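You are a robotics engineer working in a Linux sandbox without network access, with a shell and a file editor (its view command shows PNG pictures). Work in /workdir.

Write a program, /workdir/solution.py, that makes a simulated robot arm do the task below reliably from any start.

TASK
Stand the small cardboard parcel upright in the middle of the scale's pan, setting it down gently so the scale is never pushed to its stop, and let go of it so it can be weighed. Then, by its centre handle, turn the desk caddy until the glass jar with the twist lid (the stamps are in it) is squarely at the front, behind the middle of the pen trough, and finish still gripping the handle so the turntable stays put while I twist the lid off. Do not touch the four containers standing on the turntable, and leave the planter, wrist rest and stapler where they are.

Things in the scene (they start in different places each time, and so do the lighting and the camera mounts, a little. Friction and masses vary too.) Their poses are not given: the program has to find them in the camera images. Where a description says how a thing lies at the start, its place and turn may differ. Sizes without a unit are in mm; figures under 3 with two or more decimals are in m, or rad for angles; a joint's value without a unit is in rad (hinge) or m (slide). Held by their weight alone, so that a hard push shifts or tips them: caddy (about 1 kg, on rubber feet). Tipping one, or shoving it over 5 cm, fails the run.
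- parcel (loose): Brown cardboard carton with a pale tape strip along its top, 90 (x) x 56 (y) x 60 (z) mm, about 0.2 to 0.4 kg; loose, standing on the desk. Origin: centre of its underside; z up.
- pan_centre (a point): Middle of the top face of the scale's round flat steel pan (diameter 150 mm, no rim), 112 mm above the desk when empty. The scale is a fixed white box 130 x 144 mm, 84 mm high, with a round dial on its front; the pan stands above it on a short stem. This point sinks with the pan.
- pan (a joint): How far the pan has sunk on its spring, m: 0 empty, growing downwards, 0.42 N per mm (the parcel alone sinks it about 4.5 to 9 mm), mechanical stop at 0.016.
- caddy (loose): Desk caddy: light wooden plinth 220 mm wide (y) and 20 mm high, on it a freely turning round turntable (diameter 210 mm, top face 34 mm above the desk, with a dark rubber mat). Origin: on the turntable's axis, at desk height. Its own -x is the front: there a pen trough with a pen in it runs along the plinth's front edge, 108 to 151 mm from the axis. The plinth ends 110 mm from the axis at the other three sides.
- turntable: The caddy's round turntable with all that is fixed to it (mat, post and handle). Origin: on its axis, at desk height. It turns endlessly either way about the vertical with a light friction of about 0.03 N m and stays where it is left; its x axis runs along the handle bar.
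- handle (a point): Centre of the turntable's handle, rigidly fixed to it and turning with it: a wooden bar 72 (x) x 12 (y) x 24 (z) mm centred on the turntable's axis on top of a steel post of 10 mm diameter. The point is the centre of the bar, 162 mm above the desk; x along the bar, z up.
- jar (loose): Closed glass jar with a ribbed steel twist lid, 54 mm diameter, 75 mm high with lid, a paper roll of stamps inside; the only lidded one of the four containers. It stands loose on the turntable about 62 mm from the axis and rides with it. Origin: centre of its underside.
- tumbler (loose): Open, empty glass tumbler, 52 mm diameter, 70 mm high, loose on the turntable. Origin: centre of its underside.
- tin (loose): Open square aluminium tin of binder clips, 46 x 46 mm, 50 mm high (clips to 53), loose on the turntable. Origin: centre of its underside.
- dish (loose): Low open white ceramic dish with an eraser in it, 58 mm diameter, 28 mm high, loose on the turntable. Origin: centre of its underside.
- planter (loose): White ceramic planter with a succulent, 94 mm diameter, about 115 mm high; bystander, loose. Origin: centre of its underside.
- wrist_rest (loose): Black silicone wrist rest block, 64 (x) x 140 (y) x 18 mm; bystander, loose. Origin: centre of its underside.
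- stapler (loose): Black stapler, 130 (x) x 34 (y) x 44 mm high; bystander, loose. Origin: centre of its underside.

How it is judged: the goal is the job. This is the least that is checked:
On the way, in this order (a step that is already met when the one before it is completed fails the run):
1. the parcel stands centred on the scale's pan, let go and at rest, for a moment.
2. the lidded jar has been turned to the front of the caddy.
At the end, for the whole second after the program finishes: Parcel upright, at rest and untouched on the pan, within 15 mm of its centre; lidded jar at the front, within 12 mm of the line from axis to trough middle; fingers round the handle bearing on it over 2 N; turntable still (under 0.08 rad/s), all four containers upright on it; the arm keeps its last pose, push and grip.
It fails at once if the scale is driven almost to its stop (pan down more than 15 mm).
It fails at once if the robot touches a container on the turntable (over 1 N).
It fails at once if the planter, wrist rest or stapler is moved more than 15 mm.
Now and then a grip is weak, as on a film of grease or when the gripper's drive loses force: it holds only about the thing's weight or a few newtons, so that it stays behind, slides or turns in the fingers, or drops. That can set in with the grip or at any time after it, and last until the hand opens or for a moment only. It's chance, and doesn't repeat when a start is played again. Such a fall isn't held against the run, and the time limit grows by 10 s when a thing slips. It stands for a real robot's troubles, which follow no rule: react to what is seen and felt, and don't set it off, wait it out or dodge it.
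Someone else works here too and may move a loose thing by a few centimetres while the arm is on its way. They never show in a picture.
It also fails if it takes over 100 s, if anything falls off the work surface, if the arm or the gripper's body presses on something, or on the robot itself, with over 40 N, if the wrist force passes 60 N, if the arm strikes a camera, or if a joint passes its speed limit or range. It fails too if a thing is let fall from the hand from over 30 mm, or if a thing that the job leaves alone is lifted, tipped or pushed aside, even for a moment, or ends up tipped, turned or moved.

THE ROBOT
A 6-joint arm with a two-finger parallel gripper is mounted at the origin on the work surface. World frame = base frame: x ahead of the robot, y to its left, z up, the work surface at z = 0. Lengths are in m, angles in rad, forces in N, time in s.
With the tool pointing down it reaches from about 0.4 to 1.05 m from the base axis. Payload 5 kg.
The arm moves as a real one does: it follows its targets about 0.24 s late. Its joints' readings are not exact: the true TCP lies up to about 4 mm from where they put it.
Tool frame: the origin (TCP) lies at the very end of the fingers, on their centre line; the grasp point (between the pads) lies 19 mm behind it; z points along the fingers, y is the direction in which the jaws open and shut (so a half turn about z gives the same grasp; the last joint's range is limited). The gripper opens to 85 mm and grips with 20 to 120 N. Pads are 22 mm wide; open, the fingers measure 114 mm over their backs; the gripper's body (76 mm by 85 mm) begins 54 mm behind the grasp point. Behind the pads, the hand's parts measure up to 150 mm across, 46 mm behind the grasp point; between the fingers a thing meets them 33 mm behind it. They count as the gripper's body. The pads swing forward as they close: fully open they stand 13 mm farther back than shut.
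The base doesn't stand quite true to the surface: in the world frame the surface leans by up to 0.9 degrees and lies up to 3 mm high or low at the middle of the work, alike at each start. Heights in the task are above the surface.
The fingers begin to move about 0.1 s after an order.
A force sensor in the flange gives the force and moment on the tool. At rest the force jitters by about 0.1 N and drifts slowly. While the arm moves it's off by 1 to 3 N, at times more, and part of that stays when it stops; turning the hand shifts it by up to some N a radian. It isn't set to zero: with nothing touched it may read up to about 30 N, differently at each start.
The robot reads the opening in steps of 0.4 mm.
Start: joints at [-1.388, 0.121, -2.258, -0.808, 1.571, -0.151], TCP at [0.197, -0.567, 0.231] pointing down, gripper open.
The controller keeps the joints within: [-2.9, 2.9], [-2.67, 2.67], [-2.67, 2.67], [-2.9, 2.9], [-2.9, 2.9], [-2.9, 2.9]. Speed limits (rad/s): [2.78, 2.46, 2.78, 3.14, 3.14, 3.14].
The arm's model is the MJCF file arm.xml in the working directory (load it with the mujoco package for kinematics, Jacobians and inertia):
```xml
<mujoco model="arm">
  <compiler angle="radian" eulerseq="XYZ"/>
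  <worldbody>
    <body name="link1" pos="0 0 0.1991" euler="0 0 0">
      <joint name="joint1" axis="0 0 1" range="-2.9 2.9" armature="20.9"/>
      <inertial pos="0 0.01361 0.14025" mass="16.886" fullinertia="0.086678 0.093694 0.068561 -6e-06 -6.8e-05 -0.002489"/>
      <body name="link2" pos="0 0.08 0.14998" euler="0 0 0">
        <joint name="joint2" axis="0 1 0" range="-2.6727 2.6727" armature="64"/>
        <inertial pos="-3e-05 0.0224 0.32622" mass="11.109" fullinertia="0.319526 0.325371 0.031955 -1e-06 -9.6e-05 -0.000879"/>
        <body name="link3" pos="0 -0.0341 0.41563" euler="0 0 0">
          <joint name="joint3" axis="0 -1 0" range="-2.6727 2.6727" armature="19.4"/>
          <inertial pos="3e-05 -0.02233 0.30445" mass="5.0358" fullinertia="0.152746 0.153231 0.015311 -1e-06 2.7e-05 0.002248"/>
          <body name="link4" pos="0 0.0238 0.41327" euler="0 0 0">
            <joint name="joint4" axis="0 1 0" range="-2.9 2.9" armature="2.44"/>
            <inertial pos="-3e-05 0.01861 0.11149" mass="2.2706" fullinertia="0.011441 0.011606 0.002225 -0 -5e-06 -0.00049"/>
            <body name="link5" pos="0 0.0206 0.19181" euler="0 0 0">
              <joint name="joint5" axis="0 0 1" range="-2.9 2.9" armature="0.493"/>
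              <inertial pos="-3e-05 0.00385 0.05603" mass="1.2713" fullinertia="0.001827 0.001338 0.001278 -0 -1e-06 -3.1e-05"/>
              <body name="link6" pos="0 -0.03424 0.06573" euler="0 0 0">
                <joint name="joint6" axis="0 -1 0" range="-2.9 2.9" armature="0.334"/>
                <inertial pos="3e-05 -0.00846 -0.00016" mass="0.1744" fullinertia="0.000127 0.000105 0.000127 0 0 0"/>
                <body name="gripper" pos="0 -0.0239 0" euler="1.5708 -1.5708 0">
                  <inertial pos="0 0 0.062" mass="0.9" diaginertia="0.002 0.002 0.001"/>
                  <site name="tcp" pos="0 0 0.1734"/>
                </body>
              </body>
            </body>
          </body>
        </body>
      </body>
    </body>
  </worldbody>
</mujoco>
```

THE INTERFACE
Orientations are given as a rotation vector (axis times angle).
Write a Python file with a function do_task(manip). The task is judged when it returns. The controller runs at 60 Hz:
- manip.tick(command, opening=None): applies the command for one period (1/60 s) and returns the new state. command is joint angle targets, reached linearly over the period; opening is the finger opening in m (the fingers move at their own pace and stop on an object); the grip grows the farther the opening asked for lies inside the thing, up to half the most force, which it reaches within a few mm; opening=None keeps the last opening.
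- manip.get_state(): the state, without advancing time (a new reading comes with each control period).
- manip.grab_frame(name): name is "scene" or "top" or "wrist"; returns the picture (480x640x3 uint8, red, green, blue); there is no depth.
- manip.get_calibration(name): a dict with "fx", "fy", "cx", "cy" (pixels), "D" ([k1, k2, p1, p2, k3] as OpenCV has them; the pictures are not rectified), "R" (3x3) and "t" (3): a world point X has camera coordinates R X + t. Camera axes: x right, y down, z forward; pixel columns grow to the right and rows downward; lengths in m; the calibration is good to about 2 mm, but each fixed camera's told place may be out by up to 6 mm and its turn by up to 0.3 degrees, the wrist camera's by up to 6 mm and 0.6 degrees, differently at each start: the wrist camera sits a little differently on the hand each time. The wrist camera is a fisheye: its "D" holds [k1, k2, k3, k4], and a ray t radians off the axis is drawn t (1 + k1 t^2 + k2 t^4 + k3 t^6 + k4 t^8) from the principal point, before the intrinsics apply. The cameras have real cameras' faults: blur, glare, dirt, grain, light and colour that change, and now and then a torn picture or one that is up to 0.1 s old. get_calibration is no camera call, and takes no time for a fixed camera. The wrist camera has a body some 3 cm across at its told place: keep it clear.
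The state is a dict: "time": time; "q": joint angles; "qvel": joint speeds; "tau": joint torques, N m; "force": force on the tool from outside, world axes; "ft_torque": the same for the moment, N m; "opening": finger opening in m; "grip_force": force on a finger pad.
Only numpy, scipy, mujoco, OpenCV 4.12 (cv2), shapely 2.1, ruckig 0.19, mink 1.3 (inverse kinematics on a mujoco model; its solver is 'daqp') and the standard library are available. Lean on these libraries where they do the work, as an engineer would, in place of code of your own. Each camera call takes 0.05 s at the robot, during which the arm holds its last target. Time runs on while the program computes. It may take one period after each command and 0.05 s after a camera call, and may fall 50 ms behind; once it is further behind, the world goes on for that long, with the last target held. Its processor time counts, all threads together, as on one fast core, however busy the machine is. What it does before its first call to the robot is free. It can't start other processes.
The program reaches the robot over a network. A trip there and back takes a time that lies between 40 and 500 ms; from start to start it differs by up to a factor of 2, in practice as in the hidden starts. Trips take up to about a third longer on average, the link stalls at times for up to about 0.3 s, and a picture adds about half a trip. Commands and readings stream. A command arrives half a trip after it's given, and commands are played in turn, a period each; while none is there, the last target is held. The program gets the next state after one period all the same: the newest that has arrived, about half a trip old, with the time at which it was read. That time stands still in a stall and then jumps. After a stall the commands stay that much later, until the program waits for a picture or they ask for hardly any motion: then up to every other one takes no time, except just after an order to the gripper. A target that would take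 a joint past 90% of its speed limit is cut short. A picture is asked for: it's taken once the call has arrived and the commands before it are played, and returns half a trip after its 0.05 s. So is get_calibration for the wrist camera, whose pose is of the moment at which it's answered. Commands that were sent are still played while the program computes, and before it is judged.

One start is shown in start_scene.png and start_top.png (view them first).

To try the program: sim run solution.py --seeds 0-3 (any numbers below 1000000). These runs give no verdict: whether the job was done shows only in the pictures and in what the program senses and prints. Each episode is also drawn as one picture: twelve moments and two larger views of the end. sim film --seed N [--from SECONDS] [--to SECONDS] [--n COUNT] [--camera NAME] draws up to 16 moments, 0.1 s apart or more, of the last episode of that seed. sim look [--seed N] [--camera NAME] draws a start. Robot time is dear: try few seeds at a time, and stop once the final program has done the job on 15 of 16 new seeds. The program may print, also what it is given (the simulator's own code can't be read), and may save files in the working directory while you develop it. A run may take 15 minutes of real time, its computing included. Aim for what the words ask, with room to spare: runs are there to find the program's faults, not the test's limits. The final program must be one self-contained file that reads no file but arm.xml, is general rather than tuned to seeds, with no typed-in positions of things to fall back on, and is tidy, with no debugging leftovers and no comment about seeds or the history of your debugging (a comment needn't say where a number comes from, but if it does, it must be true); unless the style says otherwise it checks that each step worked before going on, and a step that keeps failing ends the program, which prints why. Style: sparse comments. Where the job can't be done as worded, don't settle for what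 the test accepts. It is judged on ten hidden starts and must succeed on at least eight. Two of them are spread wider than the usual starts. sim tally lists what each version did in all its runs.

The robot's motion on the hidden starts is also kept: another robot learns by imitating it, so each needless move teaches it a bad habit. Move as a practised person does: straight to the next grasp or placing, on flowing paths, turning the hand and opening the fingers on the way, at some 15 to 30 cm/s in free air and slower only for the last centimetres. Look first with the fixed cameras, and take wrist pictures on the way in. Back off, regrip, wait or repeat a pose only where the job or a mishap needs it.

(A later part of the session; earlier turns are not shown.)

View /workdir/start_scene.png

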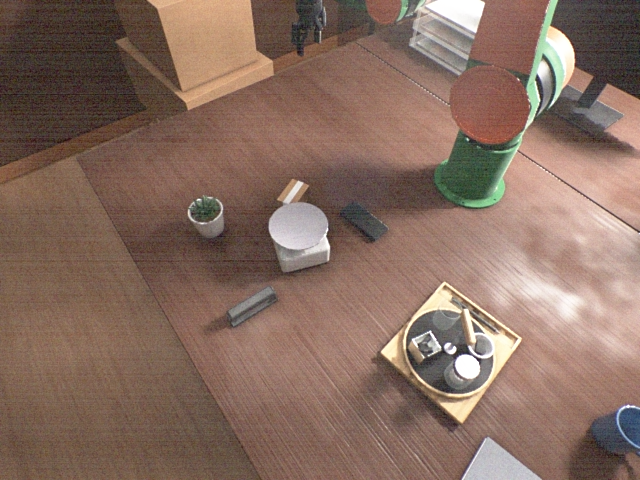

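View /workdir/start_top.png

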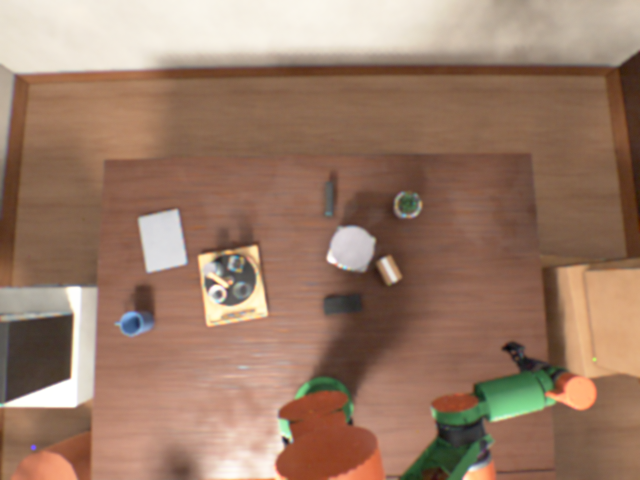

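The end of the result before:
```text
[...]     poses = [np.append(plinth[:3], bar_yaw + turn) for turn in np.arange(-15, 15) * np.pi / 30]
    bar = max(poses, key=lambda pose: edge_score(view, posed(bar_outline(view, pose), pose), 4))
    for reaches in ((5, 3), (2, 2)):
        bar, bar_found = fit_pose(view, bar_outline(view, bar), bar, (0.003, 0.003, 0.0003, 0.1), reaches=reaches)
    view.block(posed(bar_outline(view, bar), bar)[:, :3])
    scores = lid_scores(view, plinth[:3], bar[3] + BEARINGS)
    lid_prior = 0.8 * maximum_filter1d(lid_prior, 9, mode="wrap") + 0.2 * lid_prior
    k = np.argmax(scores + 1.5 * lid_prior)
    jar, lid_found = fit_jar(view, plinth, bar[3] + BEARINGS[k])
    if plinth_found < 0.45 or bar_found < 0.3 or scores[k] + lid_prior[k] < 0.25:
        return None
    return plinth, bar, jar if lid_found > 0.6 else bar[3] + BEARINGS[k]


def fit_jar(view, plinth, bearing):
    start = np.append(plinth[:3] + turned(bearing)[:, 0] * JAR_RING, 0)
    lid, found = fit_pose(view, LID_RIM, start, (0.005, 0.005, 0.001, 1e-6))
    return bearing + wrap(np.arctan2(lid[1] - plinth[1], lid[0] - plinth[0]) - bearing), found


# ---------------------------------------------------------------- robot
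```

```bash
cd /workdir && cat -n solution.py | sed -n 1,460p
```

```bash
cd /workdir && cat -n solution.py | sed -n 460,900p
```

```text
     1	"""Weigh the parcel, then turn the caddy until the lidded jar is at the front and hold it there."""
     2	from collections import namedtuple
     3	
     4	import cv2
     5	import mink
     6	import mujoco
     7	import numpy as np
     8	import ruckig
     9	from scipy.ndimage import maximum_filter1d, zoom
    10	from scipy.spatial.transform import Rotation
    11	
    12	cv2.setNumThreads(1)
    13	
    14	DT = 1 / 60
    15	LAG = 0.38
    16	OPEN = 0.085
    17	WRIST_RANGE = 2.85
    18	APPROACH = dict(speed=0.16, accel=0.4, landing=(0.005, 0.04), rounding=0.02)
    19	DESK_CENTRE, DESK_REACH = (0.60, -0.05), (0.35, 0.70)
    20	
    21	# How the parcel lies: half length, half width, height, and whether tape runs along the upper face.
    22	Lie = namedtuple("Lie", "hx hy height taped")
    23	UPRIGHT, ON_END, ON_SIDE = Lie(0.045, 0.028, 0.060, True), Lie(0.030, 0.028, 0.090, True), Lie(0.045, 0.030, 0.056, False)
    24	TAPE, BEVEL = 0.0086, 0.001
    25	GRASP_DEPTH, PAD_BACK = 0.041, 0.022
    26	PAN_R, PAN_Z, LOADED_PAN_Z, PAN_SPRING = 0.075, 0.112, 0.105, 420.0
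    27	BAR_LOW, BAR_HIGH = (-0.036, -0.006, 0.150), (0.036, 0.006, 0.174)
    28	BAR_WIDTH = 0.012
    29	LID_R, LID_Z, JAR_RING = 0.024, 0.109, 0.062
    30	
    31	# Weights on red, green and blue that rise across an edge; ANY accepts every change of colour.
    32	LIGHT, PALE, YELLOW, GREY, ANY = np.array([[0.2, 0.7, 0.1], [0, 0.2, 0.8], [0.5, 0.5, -1], [-0.8, 0.1, 1], [0, 0, 0]])
    33	
    34	# Straight stretches of the open hand's contour in the wrist picture: end points in the tool frame, mm.
    35	HAND_EDGES = [
    36	    (13.5, -67.9, -113.9, 13.5, -73.5, -70.8), (7, -65.6, -57.5, 7, -59.5, -54.8),
    37	    (7, -56.7, -46.6, 7, -56.7, -25.7), (10, -49.8, -15.7, 10, -43.4, -15.5),
    38	    (9, -42.8, -16.0, -9, -43.1, -14.1), (-11, -43.1, -17.4, -11, -43.2, -39.4),
    39	    (17.5, -32.0, -71.9, 17.5, -21.1, -84.4), (17.5, 19.8, -86.8, 17.5, 26.2, -79.3),
    40	    (-11, 43.4, -48.4, -11, 43.4, -17.3), (-9, 43.4, -14.4, 9, 43.4, -16.9),
    41	    (10, 44.2, -14.8, 10, 50.6, -14.9), (7, 62.6, -55.9, 7, 68.8, -57.9),
    42	    (13.5, 73.3, -71.1, 13.5, 68.0, -114.1)]
    43	
    44	MISSED, SLIPPED = "the fingers did not close on the parcel", "the parcel slipped out of the fingers"
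    45	
    46	
    47	class Failure(Exception):
    48	    pass
    49	
    50	
    51	def wrap(a, period=2 * np.pi):
    52	    return (a + period / 2) % period - period / 2
    53	
    54	
    55	def turned(yaw, pitch=0.0):
    56	    c, s, cp, sp = np.cos(yaw), np.sin(yaw), np.cos(pitch), np.sin(pitch)
    57	    return np.array([[c * cp, -s, c * sp], [s * cp, c, s * sp], [-sp, 0, cp]])
    58	
    59	
    60	def grid(*axes):
    61	    return np.stack(np.meshgrid(*axes), -1).reshape(-1, len(axes))
    62	
    63	
    64	# ---------------------------------------------------------------- pictures
    65	
    66	class View:
    67	    def __init__(self, image, cal):
    68	        self.image = image.astype(np.float32)
    69	        self.K = np.array([[cal["fx"], 0, cal["cx"]], [0, cal["fy"], cal["cy"]], [0, 0, 1]])
    70	        self.D, self.R, self.t = (np.array(cal[k], float) for k in "DRt")
    71	        self.blocked = np.zeros(image.shape[:2], np.uint8)
    72	        green = self.image[100:380:2, 100:540:2, 1]
    73	        self.grain = 8 + 2 * np.median(np.abs(np.diff(green, axis=0)))
    74	
    75	    def place(self, R, eye):
    76	        self.R, self.t = R, -R @ eye
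    77	        return self
    78	
    79	    @property
    80	    def eye(self):
    81	        return -self.R.T @ self.t
    82	
    83	    def project(self, X):
    84	        points = (X @ self.R.T + self.t).reshape(-1, 1, 3)
    85	        points[..., 2] = np.maximum(points[..., 2], 1e-3)
    86	        lens = cv2.fisheye if len(self.D) == 4 else cv2
    87	        uv = lens.projectPoints(points, np.zeros(3), np.zeros(3), self.K, self.D)[0]
    88	        return uv.clip(-9999, 9999).reshape(*X.shape[:-1], 2)
    89	
    90	    def sample(self, uv):
    91	        return cv2.remap(self.image, uv.astype(np.float32), None, cv2.INTER_LINEAR,
    92	                         borderMode=cv2.BORDER_REPLICATE)
    93	
    94	    def sees(self, uv):
    95	        h, w = self.blocked.shape
    96	        u, v = np.rint(uv[..., 0]).astype(int), np.rint(uv[..., 1]).astype(int)
    97	        inside = (u > 2) & (u < w - 3) & (v > 2) & (v < h - 3)
    98	        return inside & (self.blocked[v.clip(0, h - 1), u.clip(0, w - 1)] == 0)
    99	
   100	    def block(self, points):
   101	        hull = cv2.convexHull(np.rint(self.project(points)).astype(np.int32))
   102	        cv2.fillConvexPoly(self.blocked, hull, 1)
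   103	        cv2.polylines(self.blocked, [hull], True, 1, 3)
   104	
   105	
   106	# An outline has one row per edge point: position, tangent, and the colour that rises towards its left.
   107	def line(a, b, colour, count):
   108	    a, b = np.array(a, float), np.array(b, float)
   109	    rows = np.empty((count, 9))
   110	    rows[:, :3] = a + np.outer((np.arange(count) + 0.5) / count, b - a)
   111	    rows[:, 3:6], rows[:, 6:] = (b - a) / np.linalg.norm(b - a), colour
   112	    return rows
   113	
   114	
   115	def rectangle(x0, x1, half_y, z, colour, counts):
   116	    c = [(x0, -half_y, z), (x1, -half_y, z), (x1, half_y, z), (x0, half_y, z)]
   117	    return np.vstack([line(c[i], c[(i + 1) % 4], colour, counts[i % 2]) for i in range(4)])
   118	
   119	
   120	def circle(r, z, colour, count):
   121	    a = np.arange(count) * 2 * np.pi / count
   122	    return np.column_stack([r * np.cos(a), r * np.sin(a), np.full(count, z), -np.sin(a), np.cos(a),
   123	                            np.zeros(count), np.tile(colour, (count, 1))])
   124	
   125	
   126	def box_contour(eye, low, high, radius, colours, counts):
   127	    """The contour of a box with rounded edges, as seen from eye."""
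   128	    low, high = np.array(low) + radius, np.array(high) - radius
   129	    rows = []
   130	    for axis, count in enumerate(counts):
   131	        u, v = (axis + 1) % 3, (axis + 2) % 3
   132	        for su, sv in ((1, 1), (1, -1), (-1, 1), (-1, -1)):
   133	            a = low.copy()
   134	            a[u], a[v] = (high if su > 0 else low)[u], (high if sv > 0 else low)[v]
   135	            sight = eye - a
   136	            if (su * sight[u] > 0) != (sv * sight[v] > 0):
   137	                sense = sv * np.sign(sight[u])
   138	                a[[u, v]] += sense * radius * np.array([-sight[v], sight[u]]) / np.hypot(sight[u], sight[v])
   139	                b = a.copy()
   140	                b[axis] = high[axis]
   141	                rows += [line(*((a, b) if sense > 0 else (b, a)), colour, count) for colour in colours]
   142	    return np.vstack(rows)
   143	
   144	
   145	def tape(a, b, count):
   146	    side = np.array([0, TAPE, 0])
   147	    return np.vstack([line(a - side, b - side, PALE, count), line(b + side, a + side, PALE, count)])
   148	
   149	
   150	def posed(outline, pose):
   151	    """Pose is (x, y, z, yaw) or (x, y, z, yaw, pitch)."""
   152	    R = turned(*pose[3:])
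   153	    return np.hstack([outline[:, :3] @ R.T + pose[:3], outline[:, 3:6] @ R.T, outline[:, 6:]])
   154	
   155	
   156	def local_eye(view, pose):
   157	    return (view.eye - pose[:3]) @ turned(*pose[3:])
   158	
   159	
   160	HAND = np.vstack([line(a, b, LIGHT, int(np.linalg.norm(b - a) / 0.0015))
   161	                  for a, b in np.reshape(HAND_EDGES, (-1, 2, 3)) / 1000])
   162	PAN_DISC = np.vstack([circle(PAN_R, PAN_Z, colour, 120) for colour in (PALE, GREY)])
   163	PAN_RIM = circle(PAN_R, PAN_Z, ANY, 120)
   164	CADDY = np.vstack([rectangle(-0.151, 0.110, 0.110, 0.019, LIGHT, (32, 28)), circle(0.099, 0.034, -LIGHT, 90)])
   165	LID_RIM = circle(LID_R, LID_Z, PALE, 36)
   166	
   167	
   168	def parcel_outline(view, pose, lie=UPRIGHT):
   169	    hx, hy, top, taped = lie
   170	    eye = local_eye(view, pose)
   171	    rows = [box_contour(eye, (-hx, -hy, 0), (hx, hy, top), BEVEL, [ANY], (26, 18, 10))]
   172	    if taped:
   173	        rows.append(tape((-hx, 0, top), (hx, 0, top), 20))
   174	    if abs(eye[0]) > hx + 0.01:
   175	        x, y = np.sign(eye[0]) * np.array([hx, hy])
   176	        rows.append(line((x, -y, top), (x, y, top), LIGHT, 14))
   177	        if lie is UPRIGHT:
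   178	            rows.append(tape(*[(x, 0, top), (x, 0, 0.01)][::int(np.sign(x))], 6))
   179	    return np.vstack(rows)
   180	
   181	
   182	def bar_outline(view, pose):
   183	    return box_contour(local_eye(view, pose), BAR_LOW, BAR_HIGH, 0.0037, [LIGHT, YELLOW], (18, 5, 5))
   184	
   185	
   186	def search(views, outline, height, yaws, centre, reach, cell, skip=()):
   187	    """The best (x, y, 0, yaw) of a flat outline, by correlation in pictures rectified to its height."""
   188	    half = int(np.linalg.norm(outline[:, :2], axis=1).max() / cell) + 2
   189	    axes = [c + cell * np.arange(-int(r / cell) - half, int(r / cell) + half + 1) for c, r in zip(centre, reach)]
   190	    x, y = np.meshgrid(*axes, indexing="ij")
   191	    knots = grid(*[np.linspace(a[0], a[-1], len(a) // 5) for a in axes], [height]).reshape(-1, len(axes[0]) // 5, 3)
   192	    colours, which = np.unique(outline[:, 6:], axis=0, return_inverse=True)
   193	    fields = []
   194	    for view in views:
   195	        uv = np.dstack([zoom(c, np.divide(x.shape, c.shape), order=1, mode="nearest") for c in view.project(knots).T])
   196	        flat, seen = cv2.GaussianBlur(view.sample(uv), (0, 0), 1.0), view.sees(uv)
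   197	        slopes = np.array([np.gradient(flat @ colour) for colour in colours])
   198	        size = np.linalg.norm(slopes, axis=1, keepdims=True)
   199	        slopes *= seen / (size + 3 * np.median(size, axis=(2, 3), keepdims=True) + 1)
   200	        fields.append(slopes.reshape(-1, *x.shape).astype(np.float32))
   201	    slack = np.ones((2 * round(0.007 / cell) + 1,) * 2 if len(views) > 1 else (3, 3))
   202	    scores = np.zeros((len(yaws), x.shape[0] - 2 * half, x.shape[1] - 2 * half))
   203	    for k, yaw in enumerate(yaws):
   204	        edge = posed(outline, [0, 0, 0, yaw])
   205	        cells = np.rint(edge[:, :2] / cell).astype(int) + half
   206	        kernels = np.zeros((2 * len(colours), 2 * half + 1, 2 * half + 1), np.float32)
   207	        np.add.at(kernels, (2 * which, *cells.T), -edge[:, 4])
   208	        np.add.at(kernels, (2 * which + 1, *cells.T), edge[:, 3])
   209	        for field in fields:
   210	            score = sum(cv2.matchTemplate(f, kernel, cv2.TM_CCORR) for f, kernel in zip(field, kernels))
   211	            scores[k] += 0.8 * cv2.dilate(score, slack) + 0.2 * score
   212	    for place in skip:
   213	        scores[:, np.hypot(x - place[0], y - place[1])[half:-half, half:-half] < 0.03] = -1
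   214	    k, i, j = np.unravel_index(scores.argmax(), scores.shape)
   215	    return np.array([axes[0][i + half], axes[1][j + half], 0, yaws[k]]), scores.max() / len(outline) / len(views)
   216	
   217	
   218	def edge_profiles(view, outline, reach):
   219	    """Strength (0 to 1) of the expected edge at pixel offsets across the outline."""
   220	    uv = view.project(outline[:, :3])
   221	    along = view.project(outline[:, :3] + 1e-4 * outline[:, 3:6]) - uv
   222	    along /= np.linalg.norm(along, axis=1, keepdims=True) + 1e-12
   223	    normal = along[:, ::-1] * [1, -1]
   224	    offsets = np.arange(-reach - 1, reach + 1.1, 0.5)
   225	    across = uv[:, None] + offsets[:, None] * normal[:, None]
   226	    colours = sum(view.sample(across + k * along[:, None]) for k in (-1.3, 0, 1.3)) / 3
   227	    change = colours[:, 4:] - colours[:, :-4]
   228	    rise = np.where(outline[:, 6:].any(1)[:, None], np.einsum("nkc,nc->nk", change, outline[:, 6:]),
   229	                    0.5 * np.linalg.norm(change, axis=2)).clip(0) * view.sees(uv)[:, None]
   230	    return uv, normal, offsets[2:-2], rise / (rise + view.grain)
   231	
   232	
   233	def edge_score(view, outline, reach=2):
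   234	    return edge_profiles(view, outline, reach)[3].max(1).mean()
   235	
   236	
   237	def fit(model, start, sigma, reaches=(6, 4, 3, 2, 2)):
   238	    """Fits model(x) -> (view, outline) to the picture's edges; returns x and the share of edge found."""
   239	    start, sigma = np.array(start, float), np.array(sigma, float)
   240	    x = start.copy()
   241	    for reach in reaches:
   242	        view, outline = model(x)
   243	        uv, normal, offsets, strength = edge_profiles(view, outline, reach + 1)
   244	        peak = (strength[:, 1:-1] >= strength[:, :-2]) & (strength[:, 1:-1] > strength[:, 2:])
   245	        merit = strength[:, 1:-1] ** 2 * peak * np.exp(-0.5 * (offsets[1:-1] / reach) ** 2)
   246	        i, k = np.arange(len(uv)), merit.argmax(1) + 1
   247	        a, b, c = strength[i, k - 1], strength[i, k], strength[i, k + 1]
   248	        shift = offsets[k] + 0.25 * np.clip((c - a) / (2 * b - a - c + 1e-9), -1, 1)
   249	        weight = b * peak[i, k - 1]
   250	        nudged = (model(x + d) for d in np.diag(sigma * 0.01))
   251	        J = np.column_stack([((v.project(o[:, :3]) - uv) * normal).sum(1) / 0.01 for v, o in nudged])
   252	        step = np.zeros(len(x))
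   253	        for _ in range(4):
   254	            w = 0.5 * weight ** 2 / (1 + ((J @ step - shift) / (0.35 * reach)) ** 2) ** 2
   255	            step = np.linalg.solve(J.T @ (w[:, None] * J) + np.eye(len(x)), J.T @ (w * shift) - (x - start) / sigma)
   256	        x = x + step * sigma
   257	    found = (weight > 0.35) & (np.abs(J @ step - shift) < 1.3)
   258	    return x, found.sum() / max(view.sees(uv).sum(), len(uv) / 3)
   259	
   260	
   261	def fit_pose(view, outline, start, sigma, **options):
   262	    return fit(lambda pose: (view, posed(outline, pose)), start, sigma, **options)
   263	
   264	
   265	# ---------------------------------------------------------------- things
   266	
   267	def find_parcel(views, centre, reach, floor=0.0, lie=UPRIGHT):
   268	    hx, hy, top, taped = lie
   269	    face = [rectangle(-hx, hx, hy, top, LIGHT, (22, 14))] + taped * [tape((-hx, 0, top), (hx, 0, top), 22)]
   270	    cell = 0.002 if max(reach) < 0.1 else 0.004
   271	    pose, score = search(views, np.vstack(face), floor + top, np.arange(18) * np.pi / 18, centre, reach, cell)
   272	    pose[2] = floor
   273	    return pose, score
   274	
   275	
   276	def fit_parcel(view, start, sigma, lie=UPRIGHT):
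   277	    pose, _ = fit_pose(view, parcel_outline(view, start, lie), start, sigma)
   278	    return fit_pose(view, parcel_outline(view, pose, lie), pose, sigma, reaches=(3, 2))
   279	
   280	
   281	def measure_parcel(view, near, reach, floor, lie=UPRIGHT, height_sigma=0.003):
   282	    """The parcel's pose, the share of its edges found, and the score of its upper face."""
   283	    start, score = find_parcel([view], near[:2], (reach, reach), floor, lie)
   284	    fits = []
   285	    for shift in ((0, 0), (0.007, 0), (-0.007, 0), (0, 0.007), (0, -0.007)):
   286	        moved = start + np.append(turned(start[3])[:, :2] @ shift, 0)
   287	        fits.append(fit_parcel(view, moved, (0.01, 0.01, height_sigma, 0.1), lie))
   288	        if fits[-1][1] > 0.85:
   289	            break
   290	    return *max(fits, key=lambda result: result[1]), score
   291	
   292	
   293	def find_fallen_parcel(view, centre, pan):
   294	    """The parcel's pose and lie, on the desk or on the pan, or None."""
   295	    best, best_merit = None, 0.0
   296	    for lie in (UPRIGHT, ON_END, ON_SIDE):
   297	        for middle, reach, floor in ((centre, 0.3, 0.0), (pan[:2], 0.075, LOADED_PAN_Z)):
   298	            rough, _ = find_parcel([view], middle, (reach, reach), floor, lie)
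   299	            pose, found, score = measure_parcel(view, rough, 0.012, floor, lie)
   300	            on_pan = np.linalg.norm(pose[:2] - pan[:2]) < PAN_R + 0.01
   301	            merit = found + score + 0.25 * lie.taped
   302	            if on_pan == (floor > 0) and found > 0.72 and score > 0.4 and merit > best_merit:
   303	                best, best_merit = (pose, lie), merit
   304	    return best
   305	
   306	
   307	def fit_held_parcel(view, expected):
   308	    """The parcel's pose in the fingers, allowing for its having slid or swung between the pads."""
   309	    sigma = (0.008, 0.008, 0.008, 0.01, 0.05)
   310	    best = fit_parcel(view, expected, sigma)
   311	    if best[1] > 0.75:
   312	        return best
   313	    R, pads = turned(expected[3]), np.array([0, 0, UPRIGHT.height - GRASP_DEPTH + PAD_BACK])
   314	    slides = grid(np.arange(-0.021, 0.022, 0.003), [0], np.arange(-0.03, 0.007, 0.003)) @ R.T
   315	    starts = []
   316	    for pitch in np.arange(-8, 9) * 0.09:
   317	        pose = np.array([*expected[:3] + R @ (pads - turned(0, pitch) @ pads), expected[3], pitch])
   318	        outline = posed(parcel_outline(view, pose), pose)[::3]
   319	        slid = (outline + np.pad(slides, ((0, 0), (0, 6)))[:, None]).reshape(-1, 9)
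   320	        uv, _, _, strength = edge_profiles(view, slid, 3)
   321	        scores = (strength.max(1) ** 2).reshape(len(slides), -1).sum(1)
   322	        scores /= view.sees(uv).reshape(len(slides), -1).sum(1) + 5
   323	        starts.append((scores.max(), pose + [*slides[scores.argmax()], 0, 0]))
   324	    starts.sort(key=lambda start: -start[0])
   325	    other = max((fit_parcel(view, pose, sigma) for _, pose in starts[:6]), key=lambda result: result[1])
   326	    return other if other[1] > best[1] + 0.08 else best
   327	
   328	
   329	def fit_pan(view, near, height_sigma=0.0005):
   330	    starts = [near, search([view], PAN_DISC, PAN_Z, [0], near[:2], (0.022, 0.022), 0.002)[0]]
   331	    return max((fit_pose(view, PAN_RIM, pose, (0.01, 0.01, height_sigma, 1e-6)) for pose in starts),
   332	               key=lambda result: result[1])
   333	
   334	
   335	def survey_pan(views):
   336	    """The pan's pose in each view and the share of its rim found there, for the best of a few candidates."""
   337	    places, results = [], []
   338	    for _ in range(4):
   339	        places.append(search(views, PAN_DISC, PAN_Z, [0], DESK_CENTRE, DESK_REACH, 0.004, places)[0])
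   340	        results.append(tuple(zip(*(fit_pan(view, places[-1]) for view in views))))
   341	        if np.mean(results[-1][1]) > 0.65:
   342	            break
   343	    return max(results, key=lambda result: sum(result[1]))
   344	
   345	
   346	def lid_scores(view, axis, angles):
   347	    """How much a plain pale disc shows at lid height, for each bearing from the caddy's axis."""
   348	    disc = grid(*[np.linspace(-0.018, 0.018, 9)] * 2, [LID_Z])
   349	    disc = disc[np.hypot(disc[:, 0], disc[:, 1]) < 0.019]
   350	    ring = view.sample(view.project(circle(JAR_RING, 0.034, PALE, 72)[None, :, :3] + axis)) @ PALE
   351	    mat, bright = np.percentile(ring, [15, 90])
   352	    scores = []
   353	    for radius in JAR_RING + np.array([-0.004, 0.004]):
   354	        centres = axis + radius * np.column_stack([np.cos(angles), np.sin(angles), 0 * angles])
   355	        uv = view.project(centres[:, None] + disc)
   356	        level, seen = (view.sample(uv) @ PALE - mat) / (bright - mat + 1), view.sees(uv)
   357	        level = np.sort(np.where(seen, level, np.inf), axis=1)
   358	        count = seen.sum(1)
   359	        low, high = (level[np.arange(len(angles)), (count * share).astype(int)].clip(0, 2) for share in (0.12, 0.88))
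   360	        rims = np.vstack([posed(LID_RIM, [*centre, 0]) for centre in centres])
   361	        uv, _, _, strength = edge_profiles(view, rims, 2)
   362	        rim = strength.max(1).reshape(len(angles), -1).sum(1) / (view.sees(uv).reshape(len(angles), -1).sum(1) + 4)
   363	        scores.append(rim * np.minimum(low / 0.3, 1) * low / (high + 0.03) * np.minimum(count / len(disc) * 3, 1))
   364	    return np.max(scores, axis=0)
   365	
   366	
   367	BEARINGS = np.arange(72) * 2 * np.pi / 72
   368	
   369	
   370	def survey_caddy(views, centre, reach):
   371	    """The plinth's pose, the bar's yaw, and the lid's scores by bearing from the bar."""
   372	    start, score = search(views, CADDY, 0.027, np.arange(36) * np.pi / 18, centre, reach, 0.007)
   373	    plinths = [fit_pose(view, CADDY, start, (0.01, 0.01, 0.003, 0.1))[0] for view in views]
   374	    yaws = np.arange(36) * np.pi / 36
   375	    bars = [[posed(bar_outline(view, np.append(p[:3], yaw)), np.append(p[:3], yaw)) for yaw in yaws]
   376	            for view, p in zip(views, plinths)]
   377	    k = np.argmax(sum(np.array([edge_score(view, bar) for bar in row]) for view, row in zip(views, bars)))
   378	    lid = 0
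   379	    for view, plinth, row in zip(views, plinths, bars):
   380	        view.block(row[k][:, :3])
   381	        lid = lid + lid_scores(view, plinth[:3], yaws[k] + BEARINGS) / len(views)
   382	    return np.mean(plinths, axis=0), yaws[k], lid, score
   383	
   384	
   385	def inspect_caddy(view, plinth, bar_yaw, lid_prior):
   386	    """From a wrist picture: the bar's pose, the bearing of the front and the jar's bearing, or None."""
   387	    start, _ = search([view], CADDY, 0.027, plinth[3] + np.arange(-4, 5) * 0.13, plinth[:2], (0.08, 0.08), 0.005)
   388	    plinth, plinth_found = fit_pose(view, CADDY, start, (0.01, 0.01, 0.005, 0.1), reaches=(8, 5, 3, 2, 2))
   389	    poses = [np.append(plinth[:3], bar_yaw + turn) for turn in np.arange(-15, 15) * np.pi / 30]
   390	    bar = max(poses, key=lambda pose: edge_score(view, posed(bar_outline(view, pose), pose), 4))
   391	    for reaches in ((5, 3), (2, 2)):
   392	        bar, bar_found = fit_pose(view, bar_outline(view, bar), bar, (0.003, 0.003, 0.0003, 0.1), reaches=reaches)
   393	    view.block(posed(bar_outline(view, bar), bar)[:, :3])
   394	    scores = lid_scores(view, plinth[:3], bar[3] + BEARINGS)
   395	    lid_prior = 0.8 * maximum_filter1d(lid_prior, 9, mode="wrap") + 0.2 * lid_prior
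   396	    k = np.argmax(scores + 1.5 * lid_prior)
   397	    jar, lid_found = fit_jar(view, plinth, bar[3] + BEARINGS[k])
   398	    if plinth_found < 0.45 or bar_found < 0.3 or scores[k] + lid_prior[k] < 0.25:
   399	        return None
   400	    return plinth, bar, jar if lid_found > 0.6 else bar[3] + BEARINGS[k]
   401	
   402	
   403	def fit_jar(view, plinth, bearing):
   404	    start = np.append(plinth[:3] + turned(bearing)[:, 0] * JAR_RING, 0)
   405	    lid, found = fit_pose(view, LID_RIM, start, (0.005, 0.005, 0.001, 1e-6))
   406	    return bearing + wrap(np.arctan2(lid[1] - plinth[1], lid[0] - plinth[0]) - bearing), found
   407	
   408	
   409	# ---------------------------------------------------------------- robot
   410	
   411	def progress(length, speed, accel, landing):
   412	    """Distance covered in each period, from rest to rest; landing is (last distance, its speed) or None."""
   413	    legs = [(length, 0.0, speed)]
   414	    if landing and length > landing[0] + 0.012:
   415	        legs = [(length - landing[0], landing[1], speed), (length, 0.0, landing[1])]
   416	    planner, leg, plan = ruckig.Ruckig(1), ruckig.InputParameter(1), ruckig.Trajectory(1)
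   417	    leg.current_position, leg.max_acceleration, leg.max_jerk = [0.0], [accel], [accel / 0.12]
   418	    covered, t = [], DT
   419	    for end, end_speed, top_speed in legs:
   420	        leg.target_position, leg.target_velocity, leg.max_velocity = [end], [end_speed], [top_speed]
   421	        planner.calculate(leg, plan)
   422	        while t < plan.duration:
   423	            covered.append(plan.at_time(t)[0][0])
   424	            t += DT
   425	        t -= plan.duration
   426	        leg.current_position, leg.current_velocity = [end], [end_speed]
   427	    return [*covered, length]
   428	
   429	
   430	def trajectory(waypoints, speed=0.28, turn_rate=2.0, accel=0.9, landing=None, rounding=0.08):
   431	    """Poses, one per period, along the waypoints with rounded corners."""
   432	    scale = np.array([1, 1, 1, speed / turn_rate, 0.25])
   433	    corners = np.array(waypoints, float) * scale
   434	    path, u = [corners[:1]], np.linspace(0, 1, 24)[:, None]
   435	    for a, b, c in zip(corners, corners[1:], corners[2:]):
   436	        entry, leave = (b + (n - b) * min(0.9 if len(corners) == 3 else 0.5, rounding / (np.linalg.norm(n - b) + 1e-9))
   437	                        for n in (a, c))
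   438	        path.append((1 - u) ** 2 * entry + 2 * u * (1 - u) * b + u ** 2 * leave)
   439	    path = np.vstack([*path, corners[-1:]])
   440	    arc = np.append(0, np.cumsum(np.linalg.norm(np.diff(path, axis=0), axis=1)))
   441	    along = progress(arc[-1], speed, accel, landing)
   442	    return np.column_stack([np.interp(along, arc, column) for column in path.T]) / scale
   443	
   444	
   445	class Robot:
   446	    """Streams hand poses (x, y, z, yaw, pitch); at zero pitch the tool points down."""
   447	
   448	    def __init__(self, manip):
   449	        self.manip = manip
   450	        model = mujoco.MjModel.from_xml_path("arm.xml")
   451	        self.commanded, self.measured = mink.Configuration(model), mink.Configuration(model)
   452	        self.task = mink.FrameTask("tcp", "site", position_cost=1.0, orientation_cost=1.0)
   453	        self.limits = [mink.ConfigurationLimit(model)]
   454	        self.state = manip.get_state()
   455	        self.q = np.array(self.state["q"])
   456	        self.commanded.update(self.q)
   457	        self.pose = np.array([*self.hand()[0], self.q[0] - self.q[5], 0])
   458	        self.opening = self.width = OPEN
   459	        self.cal = {name: manip.get_calibration(name) for name in ("scene", "top", "wrist")}
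   460	        position, R = self.hand()
```

```text
   460	        position, R = self.hand()
   461	        wrist = self.cal["wrist"]
   462	        self.mount = wrist["R"] @ R, (-wrist["R"].T @ wrist["t"] - position) @ R
   463	
   464	    def hand(self):
   465	        self.measured.update(self.state["q"])
   466	        tcp = self.measured.get_transform_frame_to_world("tcp", "site")
   467	        return tcp.translation(), tcp.rotation().as_matrix()
   468	
   469	    def tick(self, pose=None):
   470	        if pose is not None:
   471	            self.pose = np.array(pose)
   472	            rotation = mink.SO3.from_matrix(turned(*pose[3:]) * [1, -1, -1])
   473	            self.task.set_target(mink.SE3.from_rotation_and_translation(rotation, self.pose[:3]))
   474	            for _ in range(2):
   475	                velocity = mink.solve_ik(self.commanded, [self.task], DT, "daqp", limits=self.limits)
   476	                self.commanded.integrate_inplace(velocity, DT)
   477	            self.q = self.commanded.q.copy()
   478	        self.state = self.manip.tick(self.q, self.opening)
   479	
   480	    def wait(self, seconds, until=lambda: False):
   481	        for _ in range(round(seconds / DT)):
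   482	            if until():
   483	                return True
   484	            self.tick()
   485	        return False
   486	
   487	    def settle(self, tolerance):
   488	        self.wait(1.2, lambda: np.linalg.norm(self.hand()[0] - self.pose[:3]) < tolerance
   489	                  and abs(self.state["q"][5] - self.q[5]) < 0.01)
   490	
   491	    def move(self, *waypoints, stop_if=lambda: False, fingers=None, **options):
   492	        """Returns False if stop_if made it brake on the way; fingers is (seconds after the start, opening)."""
   493	        poses = trajectory([self.pose, *waypoints], **options)
   494	        for k, pose in enumerate(poses):
   495	            if stop_if():
   496	                for index in k - 1 + np.cumsum(np.linspace(1, 0, 15)):
   497	                    self.tick(np.array([np.interp(index, np.arange(len(poses)), c) for c in poses.T]))
   498	                return False
   499	            if fingers and k * DT >= fingers[0]:
   500	                self.opening = fingers[1]
   501	            self.tick(pose)
   502	        return True
   503	
   504	    def pinch(self, width, ease):
   505	        """Closes lightly, easing upwards: the pads swing forward as they close and press a standing thing down."""
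   506	        self.move(self.pose + [0, 0, ease, 0, 0], fingers=(0, width - 0.0006))
   507	        for inside in (0.0006, 0.0015, 0.005):
   508	            self.opening = width - inside
   509	            if self.wait(1.0, lambda: self.state["opening"] < width + 0.001 and self.state["grip_force"] > 3):
   510	                self.width = self.state["opening"]
   511	                return True
   512	        return False
   513	
   514	    def lost(self):
   515	        return self.state["opening"] < self.width - 0.005
   516	
   517	    def carry(self, *waypoints, **options):
   518	        """Tightens the grip once the load is off the ground; returns False if it drops."""
   519	        return self.move(*waypoints, stop_if=self.lost, fingers=(0.25, self.width - 0.012), **options)
   520	
   521	    def release(self):
   522	        self.opening = OPEN
   523	        self.wait(0.2)
   524	
   525	    def lift_force(self, samples=5):
   526	        readings = []
   527	        for _ in range(samples):
   528	            self.tick()
   529	            readings.append(self.state["force"][2])
   530	        return np.mean(readings)
   531	
   532	    def look(self, name):
   533	        view = View(self.manip.grab_frame(name), self.cal[name])
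   534	        self.state = self.manip.get_state()
   535	        if name == "wrist":
   536	            if np.linalg.norm(self.hand()[0] - self.pose[:3]) > 0.007:
   537	                self.settle(0.003)
   538	                view = View(self.manip.grab_frame(name), self.cal[name])
   539	                self.state = self.manip.get_state()
   540	            half = self.state["opening"] / 2
   541	            tip = -0.012 * (2 * half / OPEN) ** 2
   542	            view.place(*self.mount)
   543	            view.block(np.vstack([grid([0.012], [-0.04, 0.04], [-0.071]), grid([0.03], [-0.05, 0.05], [-0.16])]))
   544	            for side in (-1, 1):
   545	                view.block(grid([-0.011, 0.011], side * np.array([half, half + 0.012]), [tip, tip - 0.04]))
   546	                view.block(grid([-0.018, 0.018], side * np.array([half - 0.008, half + 0.033]), [tip - 0.045, -0.12]))
   547	            position, R = self.hand()
   548	            view.place(self.mount[0] @ R.T, position + R @ self.mount[1])
   549	        return view
   550	
   551	    def calibrate_wrist(self):
   552	        """Corrects the camera's place on the hand from where the open fingers show in its picture."""
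   553	        R, eye = self.mount
   554	        for _ in range(3):
   555	            view = View(self.manip.grab_frame("wrist"), self.cal["wrist"])
   556	
   557	            def model(x):
   558	                return view.place(Rotation.from_rotvec(x[3:]).as_matrix() @ R, eye + x[:3]), HAND
   559	
   560	            start = max(grid(*[np.arange(-0.006, 0.007, 0.002)] * 3),
   561	                        key=lambda shift: edge_score(view.place(R, eye + shift), HAND[::3]))
   562	            x, found = fit(model, [*start, 0, 0, 0], [0.004] * 3 + [0.003] * 3, (4, 3, 2, 2))
   563	            if found > 0.5:
   564	                self.mount = model(x)[0].R, eye + x[:3]
   565	                return
   566	        raise Failure("the wrist camera does not show the fingers")
   567	
   568	
   569	# ---------------------------------------------------------------- job
   570	
   571	def wrist_angle(xy, yaw):
   572	    """The last joint's angle with the tool pointing down over xy."""
   573	    return np.arctan2(xy[1], xy[0]) - np.arcsin(0.0903 / np.hypot(*xy[:2])) - yaw
   574	
   575	
   576	def nearest_yaw(xy, yaw, current):
   577	    """Of the two ways to take hold along yaw, the nearer one that leaves the last joint some room."""
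   578	    options = current + wrap(yaw - current, np.pi) + np.array([0, np.pi, -np.pi])
   579	    return min((y for y in options if abs(wrist_angle(xy, y)) < 2.0), key=lambda y: abs(y - current))
   580	
   581	
   582	def plan_turn(xy, bar_yaw, turn, current, margin=0.0):
   583	    """The hand's yaw for taking hold of the bar, and as much of the turn as the last joint then allows."""
   584	    plans = []
   585	    for yaw in current + wrap(bar_yaw - current, np.pi) + np.arange(-2, 3) * np.pi:
   586	        start = wrist_angle(xy, yaw)
   587	        if abs(start) < WRIST_RANGE:
   588	            for full in (turn, turn - np.copysign(2 * np.pi, turn)):
   589	                end = np.clip(start - full, -WRIST_RANGE, WRIST_RANGE)
   590	                missing = abs(start - end - full)
   591	                tight = max(abs(start), abs(end), WRIST_RANGE - margin) - (WRIST_RANGE - margin)
   592	                cost = 10 * (missing > 0.04) + missing + 2 * abs(full) + 0.6 * abs(yaw - current) + 8 * tight
   593	                plans.append((cost, yaw, start - end))
   594	    return min(plans)[1:]
   595	
   596	
   597	def room_from_pan(grasp, pan):
   598	    """The gap between the pan's rim and the open hand's linkage and body."""
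   599	    offset = np.abs((pan[:3] - grasp[:3]) @ turned(grasp[3]))[:2]
   600	    return min(np.linalg.norm((offset - half).clip(0)) for half in ([0.018, 0.073], [0.038, 0.043])) - PAN_R
   601	
   602	
   603	def toppling_heading(start, goal, landing):
   604	    """Where a dropped parcel's top most likely points; the tape runs all round it, so pictures cannot tell."""
   605	    ahead = (goal - start) / (np.linalg.norm(goal - start) + 1e-9)
   606	    rolled = landing - start - ahead * ((landing - start) @ ahead - 0.02)
   607	    return np.arctan2(rolled[1], rolled[0])
   608	
   609	
   610	class Job:
   611	    def __init__(self, manip):
   612	        self.robot = robot = Robot(manip)
   613	        robot.calibrate_wrist()
   614	        for _ in range(3):
   615	            views = [robot.look("scene"), robot.look("top")]
   616	            self.plinth, self.bar_yaw, self.lid, caddy_score = survey_caddy(views, DESK_CENTRE, DESK_REACH)
   617	            for view in views:
   618	                view.block(self.plinth[:3] + grid([-0.165, 0.125], [-0.125, 0.125], [0.02]) @ turned(self.plinth[3]).T)
   619	            self.parcel, parcel_score = find_parcel(views, DESK_CENTRE, DESK_REACH)
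   620	            pans, found = survey_pan(views)
   621	            if min(parcel_score, caddy_score) > 0.4 and max(found) > 0.5 and self.lid.max() > 0.15:
   622	                break
   623	        else:
   624	            raise Failure("the parcel, the pan or the caddy cannot be made out")
   625	        self.pan, self.pan_seen = np.average(pans, axis=0, weights=found), dict(zip(("scene", "top"), pans))
   626	        self.jar = self.bar_yaw + BEARINGS[self.lid.argmax()]
   627	        self.lie, self.free_spot = UPRIGHT, (self.parcel[:2] + robot.pose[:2]) / 2
   628	        self.top_heading = self.in_hand = self.empty_force = None
   629	        self.weighed = False
   630	
   631	    def hover(self, target, clear):
   632	        """Goes to target, staying at or above the height clear while it travels."""
   633	        robot = self.robot
   634	        waypoints = [target]
   635	        if np.linalg.norm(target[:2] - robot.pose[:2]) > 0.06:
   636	            if target[2] < clear:
   637	                waypoints.insert(0, [*target[:2], clear, *target[3:]])
   638	            if robot.pose[2] < clear - 0.01:
   639	                waypoints.insert(0, [*robot.pose[:2], clear, *robot.pose[3:]])
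   640	        robot.move(*waypoints)
   641	
   642	    def relocate_parcel(self):
   643	        robot = self.robot
   644	        robot.opening = OPEN
   645	        robot.move([*robot.pose[:2], max(robot.pose[2], 0.22), robot.pose[3], 0])
   646	        for vantage in (None, (0.5, 1.0), (0.0, -1.0)):
   647	            if vantage:
   648	                share, turn = vantage
   649	                xy = self.parcel[:2] + share * (self.pan[:2] - self.parcel[:2])
   650	                robot.move([*xy, 0.26, wrist_angle(xy, 0) + turn, 0])
   651	            robot.settle(0.004)
   652	            seen = find_fallen_parcel(robot.look("wrist"), robot.pose[:2], self.pan)
   653	            if seen:
   654	                if self.lie is UPRIGHT:
   655	                    self.top_heading = toppling_heading(self.parcel[:2], self.pan[:2], seen[0][:2])
   656	                self.parcel, self.lie = seen
   657	                return
   658	        raise Failure("the parcel cannot be found lying flat on the desk or the pan")
   659	
   660	    def sight_parcel(self):
   661	        """Brings the open hand over the parcel and measures its pose, with yaw as the hand will take it."""
   662	        robot, floor, lie = self.robot, self.parcel[2], self.lie
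   663	        yaw = nearest_yaw(self.parcel, self.parcel[3], robot.pose[3])
   664	        target = np.array([*self.parcel[:2], floor + lie.height + 0.025, yaw, 0])
   665	        if room_from_pan(target, self.pan) < 0.015:
   666	            target[2] = max(target[2], PAN_Z + 0.015)
   667	        self.hover(target, max(target[2], 0.16))
   668	        robot.wait(LAG)
   669	        for _ in range(2):
   670	            view = robot.look("wrist")
   671	            parcel, found, _ = measure_parcel(view, self.parcel, 0.07, floor, lie)
   672	            if found > 0.68:
   673	                self.parcel = np.append(parcel[:3], yaw + wrap(parcel[3] - yaw, np.pi))
   674	                return None
   675	        return "the parcel is not where it was expected"
   676	
   677	    def grasp_parcel(self):
   678	        """Takes the parcel from above, off its middle only if the scale is in the way."""
   679	        robot, (x, y, floor, yaw), lie = self.robot, self.parcel, self.lie
   680	        grasps = [np.array([x + d * np.cos(yaw), y + d * np.sin(yaw), floor + lie.height - GRASP_DEPTH, yaw, 0])
   681	                  for d in np.array([0, 0.5, -0.5, 1, -1]) * (lie.hx - 0.018)]
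   682	        grasp = grasps[0]
   683	        if floor < PAN_Z / 2:
   684	            grasp = max(grasps, key=lambda pose: min(room_from_pan(pose, self.pan), 0.008))
   685	            if room_from_pan(grasp, self.pan) < 0:
   686	                raise Failure("the parcel lies too close to the scale for the hand")
   687	        self.empty_force = robot.lift_force(3)
   688	        self.in_hand = (self.parcel[:3] - grasp[:3] - [0, 0, 0.005]) @ turned(yaw)
   689	        off = np.linalg.norm(grasp[:2] - robot.pose[:2]) + lie.hx * abs(yaw - robot.pose[3])
   690	        above = [[*grasp[:2], robot.pose[2] - 0.01, yaw, 0]] if off > 0.008 else []
   691	        robot.move(*above, grasp, **APPROACH)
   692	        robot.wait(0.15)
   693	        return None if robot.pinch(2 * lie.hy, ease=0.003) else MISSED
   694	
   695	    def right_parcel(self):
   696	        """One step towards standing a fallen parcel up, worked in a free spot with the jaws opening radially."""
   697	        robot, spot, lie = self.robot, self.free_spot, self.lie
   698	        outward = wrist_angle(spot, 0)
   699	        yaw = self.parcel[3]
   700	        if np.linalg.norm(self.parcel[:2] - spot) > 0.05 or abs(wrap(yaw - outward + np.pi / 2, np.pi)) > 0.15:
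   701	            if self.grasp_parcel():
   702	                return MISSED
   703	            yaw = nearest_yaw(spot, outward + np.pi / 2, yaw)
   704	            place = np.array([*spot, lie.height - GRASP_DEPTH + 0.003, yaw, 0])
   705	            clear = place[2] + (PAN_Z + 0.025 if np.linalg.norm(self.parcel[:2] - self.pan[:2]) < 0.25 else 0.03)
   706	            if not robot.carry([*robot.pose[:2], clear, *robot.pose[3:]], [*spot, clear, yaw, 0], place,
   707	                               landing=(0.015, 0.04), rounding=0.02):
   708	                return SLIPPED
   709	            robot.settle(0.004)
   710	            robot.release()
   711	            self.top_heading += yaw - self.parcel[3]
   712	            self.parcel = np.array([*spot, 0, yaw])
   713	            return None
   714	        if lie is ON_SIDE:
   715	            return self.roll_parcel(-1, outward, ON_END)
   716	        return self.roll_parcel(1 if np.cos(self.top_heading - yaw) > 0 else -1, yaw, UPRIGHT)
   717	
   718	    def roll_parcel(self, side, end_yaw, end_lie):
   719	        """Turns the face at the hand's +x or -x side upwards, holding the edge it shares with the upper face."""
   720	        robot, (x, y, floor, yaw) = self.robot, self.parcel
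   721	
   722	        def edge_hold(lie, lean, heading, back=0.0, up=0.0):
   723	            pitch = lean * np.pi / 4
   724	            pads = [x, y, floor + up] + turned(heading) @ [lean * (lie.hx - 0.016), 0, lie.height - 0.016]
   725	            return np.array([*pads + turned(heading, pitch)[:, 2] * (back - PAD_BACK), heading, pitch])
   726	
   727	        robot.move(edge_hold(self.lie, side, yaw, back=0.07), edge_hold(self.lie, side, yaw), **APPROACH)
   728	        robot.settle(0.004)
   729	        if not robot.pinch(2 * self.lie.hy, ease=0.002):
   730	            robot.release()
   731	            robot.move(edge_hold(self.lie, side, yaw, back=0.07))
   732	            return MISSED
   733	        if not robot.carry(edge_hold(self.lie, side, yaw, up=0.06), edge_hold(end_lie, -side, end_yaw, up=0.05),
   734	                           edge_hold(end_lie, -side, end_yaw, up=0.004), speed=0.2, turn_rate=1.2,
   735	                           landing=(0.015, 0.04), rounding=0.03):
   736	            return SLIPPED
   737	        robot.settle(0.003)
   738	        robot.release()
   739	        robot.move(edge_hold(end_lie, -side, end_yaw, back=0.07))
   740	        self.top_heading += end_yaw - yaw
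   741	        self.parcel[3], self.lie = end_yaw + np.pi / 2 * (end_lie is ON_END), end_lie
   742	        return None
   743	
   744	    def place_parcel(self):
   745	        robot = self.robot
   746	        yaw = robot.pose[3]
   747	        over = np.array([*self.pan[:2], PAN_Z + 0.026, yaw, 0]) - [*turned(yaw) @ self.in_hand, 0, 0]
   748	        if not robot.carry([*robot.pose[:2], *over[2:]], over, rounding=0.07) or robot.wait(LAG, robot.lost):
   749	            return SLIPPED
   750	        for _ in range(3):
   751	            view = robot.look("wrist")
   752	            if robot.lost():
   753	                return SLIPPED
   754	            hand = robot.hand()[0]
   755	            held, held_found = fit_held_parcel(view, np.array([*hand + turned(yaw) @ self.in_hand, yaw, 0]))
   756	            view.block(posed(parcel_outline(view, held), held)[:, :3])
   757	            pan, pan_found = fit_pan(view, self.pan, 0.005)
   758	            if held_found > 0.55 and pan_found > 0.4:
   759	                if held[2] - UPRIGHT.hx * abs(np.sin(held[4])) > pan[2] + PAN_Z + 0.003:
   760	                    break
   761	                robot.move(robot.pose + [0, 0, 0.018, 0, 0], speed=0.1)
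   762	                robot.wait(LAG)
   763	        else:
   764	            raise Failure("the parcel cannot be seen hanging clear above the pan")
   765	        self.pan = pan
   766	        hanging = robot.lift_force(3)
   767	        sink = np.clip((self.empty_force - hanging) / PAN_SPRING, 0.0055, 0.008)
   768	        pitch = -held[4] if abs(held[4]) > 0.05 else 0.0
   769	        offset = turned(yaw, pitch) @ turned(yaw).T @ (held[:3] - hand)
   770	        touch = np.array([*pan[:3] + [0, 0, PAN_Z] - offset, yaw, pitch])
   771	        down, depth = np.array([0, 0, -1.0, 0, 0]), sink - 0.0015
   772	        if not robot.move(touch - 0.015 * down, touch + depth * down, landing=(0.012, 0.04), stop_if=robot.lost):
   773	            return SLIPPED
   774	        # Letting go before the spring carries the weight would swing the pan towards its stop.
   775	        for _ in range(6):
   776	            robot.settle(0.001)
   777	            short = sink - (robot.lift_force() - hanging) / PAN_SPRING
   778	            if -0.003 < short < 0.002 or (short > 0 and depth > 0.011) or robot.lost():
   779	                break
   780	            depth = min(depth + np.clip(short, -0.005, 0.005), 0.012)
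   781	            robot.move(touch + depth * down, speed=0.03)
   782	        else:
   783	            raise Failure("the pan does not take the parcel's weight")
   784	        print(f"letting go with the pan about {1000 * (sink - short):.1f} mm down")
   785	        robot.release()
   786	        return None
   787	
   788	    def parcel_on_pan(self):
   789	        for name in ("scene", "top", "scene"):
   790	            view, pan = self.robot.look(name), self.pan_seen[name]
   791	            parcel, found, _ = measure_parcel(view, pan, 0.05, LOADED_PAN_Z, height_sigma=0.001)
   792	            off = np.linalg.norm(parcel[:2] - pan[:2])
   793	            if found > 0.5 and off < 0.011:
   794	                print(f"parcel upright, {1000 * off:.1f} mm from the middle of the pan")
   795	                return True
   796	        return False
   797	
   798	    def go_over_handle(self):
   799	        robot = self.robot
   800	        turn = wrap(self.plinth[3] + np.pi - self.jar)
   801	        yaw, _ = plan_turn(self.plinth, self.bar_yaw, turn, robot.pose[3], margin=0.25)
   802	        robot.move([*robot.pose[:2], 0.205, *robot.pose[3:]], [*self.plinth[:2], 0.2, yaw, 0], rounding=0.04)
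   803	
   804	    def advance_parcel(self):
   805	        """Takes the parcel one step further; returns what went wrong, if anything."""
   806	        trouble = self.sight_parcel()
   807	        if trouble:
   808	            return trouble
   809	        if self.lie is not UPRIGHT:
   810	            return self.right_parcel()
   811	        in_place = np.linalg.norm(self.parcel[:2] - self.pan[:2]) < 0.008
   812	        trouble = None if in_place else self.grasp_parcel() or self.place_parcel()
   813	        if trouble:
   814	            return trouble
   815	        self.go_over_handle()
   816	        self.weighed = self.parcel_on_pan() or in_place
   817	        return None if self.weighed else "the parcel does not stand in the middle of the pan"
   818	
   819	    def weigh(self):
   820	        mishaps = 0
   821	        for _ in range(12):
   822	            trouble = self.advance_parcel()
   823	            if self.weighed:
   824	                return
   825	            if trouble:
   826	                mishaps += 1
   827	                if mishaps == 5:
   828	                    raise Failure(trouble)
   829	                print(trouble)
   830	                self.relocate_parcel()
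   831	        raise Failure("the parcel cannot be stood upright")
   832	
   833	    def turn_caddy(self):
   834	        robot = self.robot
   835	        for _ in range(2):
   836	            seen = inspect_caddy(robot.look("wrist"), self.plinth, self.bar_yaw, self.lid)
   837	            if seen:
   838	                break
   839	        else:
   840	            return "the caddy does not show under the hand"
   841	        self.plinth, bar, self.jar = seen
   842	        self.bar_yaw = bar[3]
   843	        yaw, turn = plan_turn(bar, bar[3], wrap(self.plinth[3] + np.pi - self.jar), robot.pose[3])
   844	        grasp = np.array([*bar[:2], bar[2] + BAR_LOW[2] - 0.003, yaw, 0])
   845	        off = np.linalg.norm(grasp[:2] - robot.pose[:2]) + 0.036 * abs(yaw - robot.pose[3])
   846	        above = [[*grasp[:2], 0.19, yaw, 0]] if off > 0.01 else []
   847	        robot.move(*above, grasp, fingers=(off / 0.1, 0.024), **APPROACH)
   848	        robot.settle(0.004)
   849	        if not robot.pinch(BAR_WIDTH, ease=0.0015):
   850	            return "the fingers did not close on the handle"
   851	        grasp[2] = robot.hand()[0][2] + 0.0004
   852	        robot.tick(grasp)
   853	        for _ in range(3):
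   854	            robot.move(robot.pose + [0, 0, 0, turn, 0], speed=0.25, turn_rate=1.3, accel=0.45)
   855	            self.bar_yaw, self.jar = self.bar_yaw + turn, self.jar + turn
   856	            robot.opening = BAR_WIDTH - 0.003
   857	            robot.wait(LAG)
   858	            view = robot.look("wrist")
   859	            plinth, found = fit_pose(view, CADDY, self.plinth, (0.005, 0.005, 0.003, 0.05))
   860	            if found > 0.45:
   861	                self.plinth = plinth
   862	                jar, found = fit_jar(view, plinth, self.jar)
   863	                self.jar = jar if found > 0.7 else self.jar
   864	            turn = wrap(self.plinth[3] + np.pi - self.jar)
   865	            robot.wait(0.2)
   866	            if robot.state["grip_force"] < 20 or abs(robot.state["opening"] - BAR_WIDTH) > 0.002:
   867	                return "the grip on the handle is weak"
   868	            if abs(turn) < 0.07:
   869	                print(f"jar {1000 * JAR_RING * abs(turn):.1f} mm from the front line, grip {robot.state['grip_force']:.0f} N")
   870	                return None
   871	            if abs(robot.q[5] - turn) > WRIST_RANGE:
   872	                break
   873	        return "the jar is not at the front yet"
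   874	
   875	    def present_jar(self):
   876	        for _ in range(4):
   877	            trouble = self.turn_caddy()
   878	            if not trouble:
   879	                return
   880	            print(trouble)
   881	            self.robot.release()
   882	            self.go_over_handle()
   883	            self.robot.wait(LAG)
   884	        raise Failure(trouble)
   885	
   886	
   887	def do_task(manip):
   888	    try:
   889	        job = Job(manip)
   890	        job.weigh()
   891	        job.present_jar()
   892	    except Failure as failure:
   893	        print("stopped:", failure)
```

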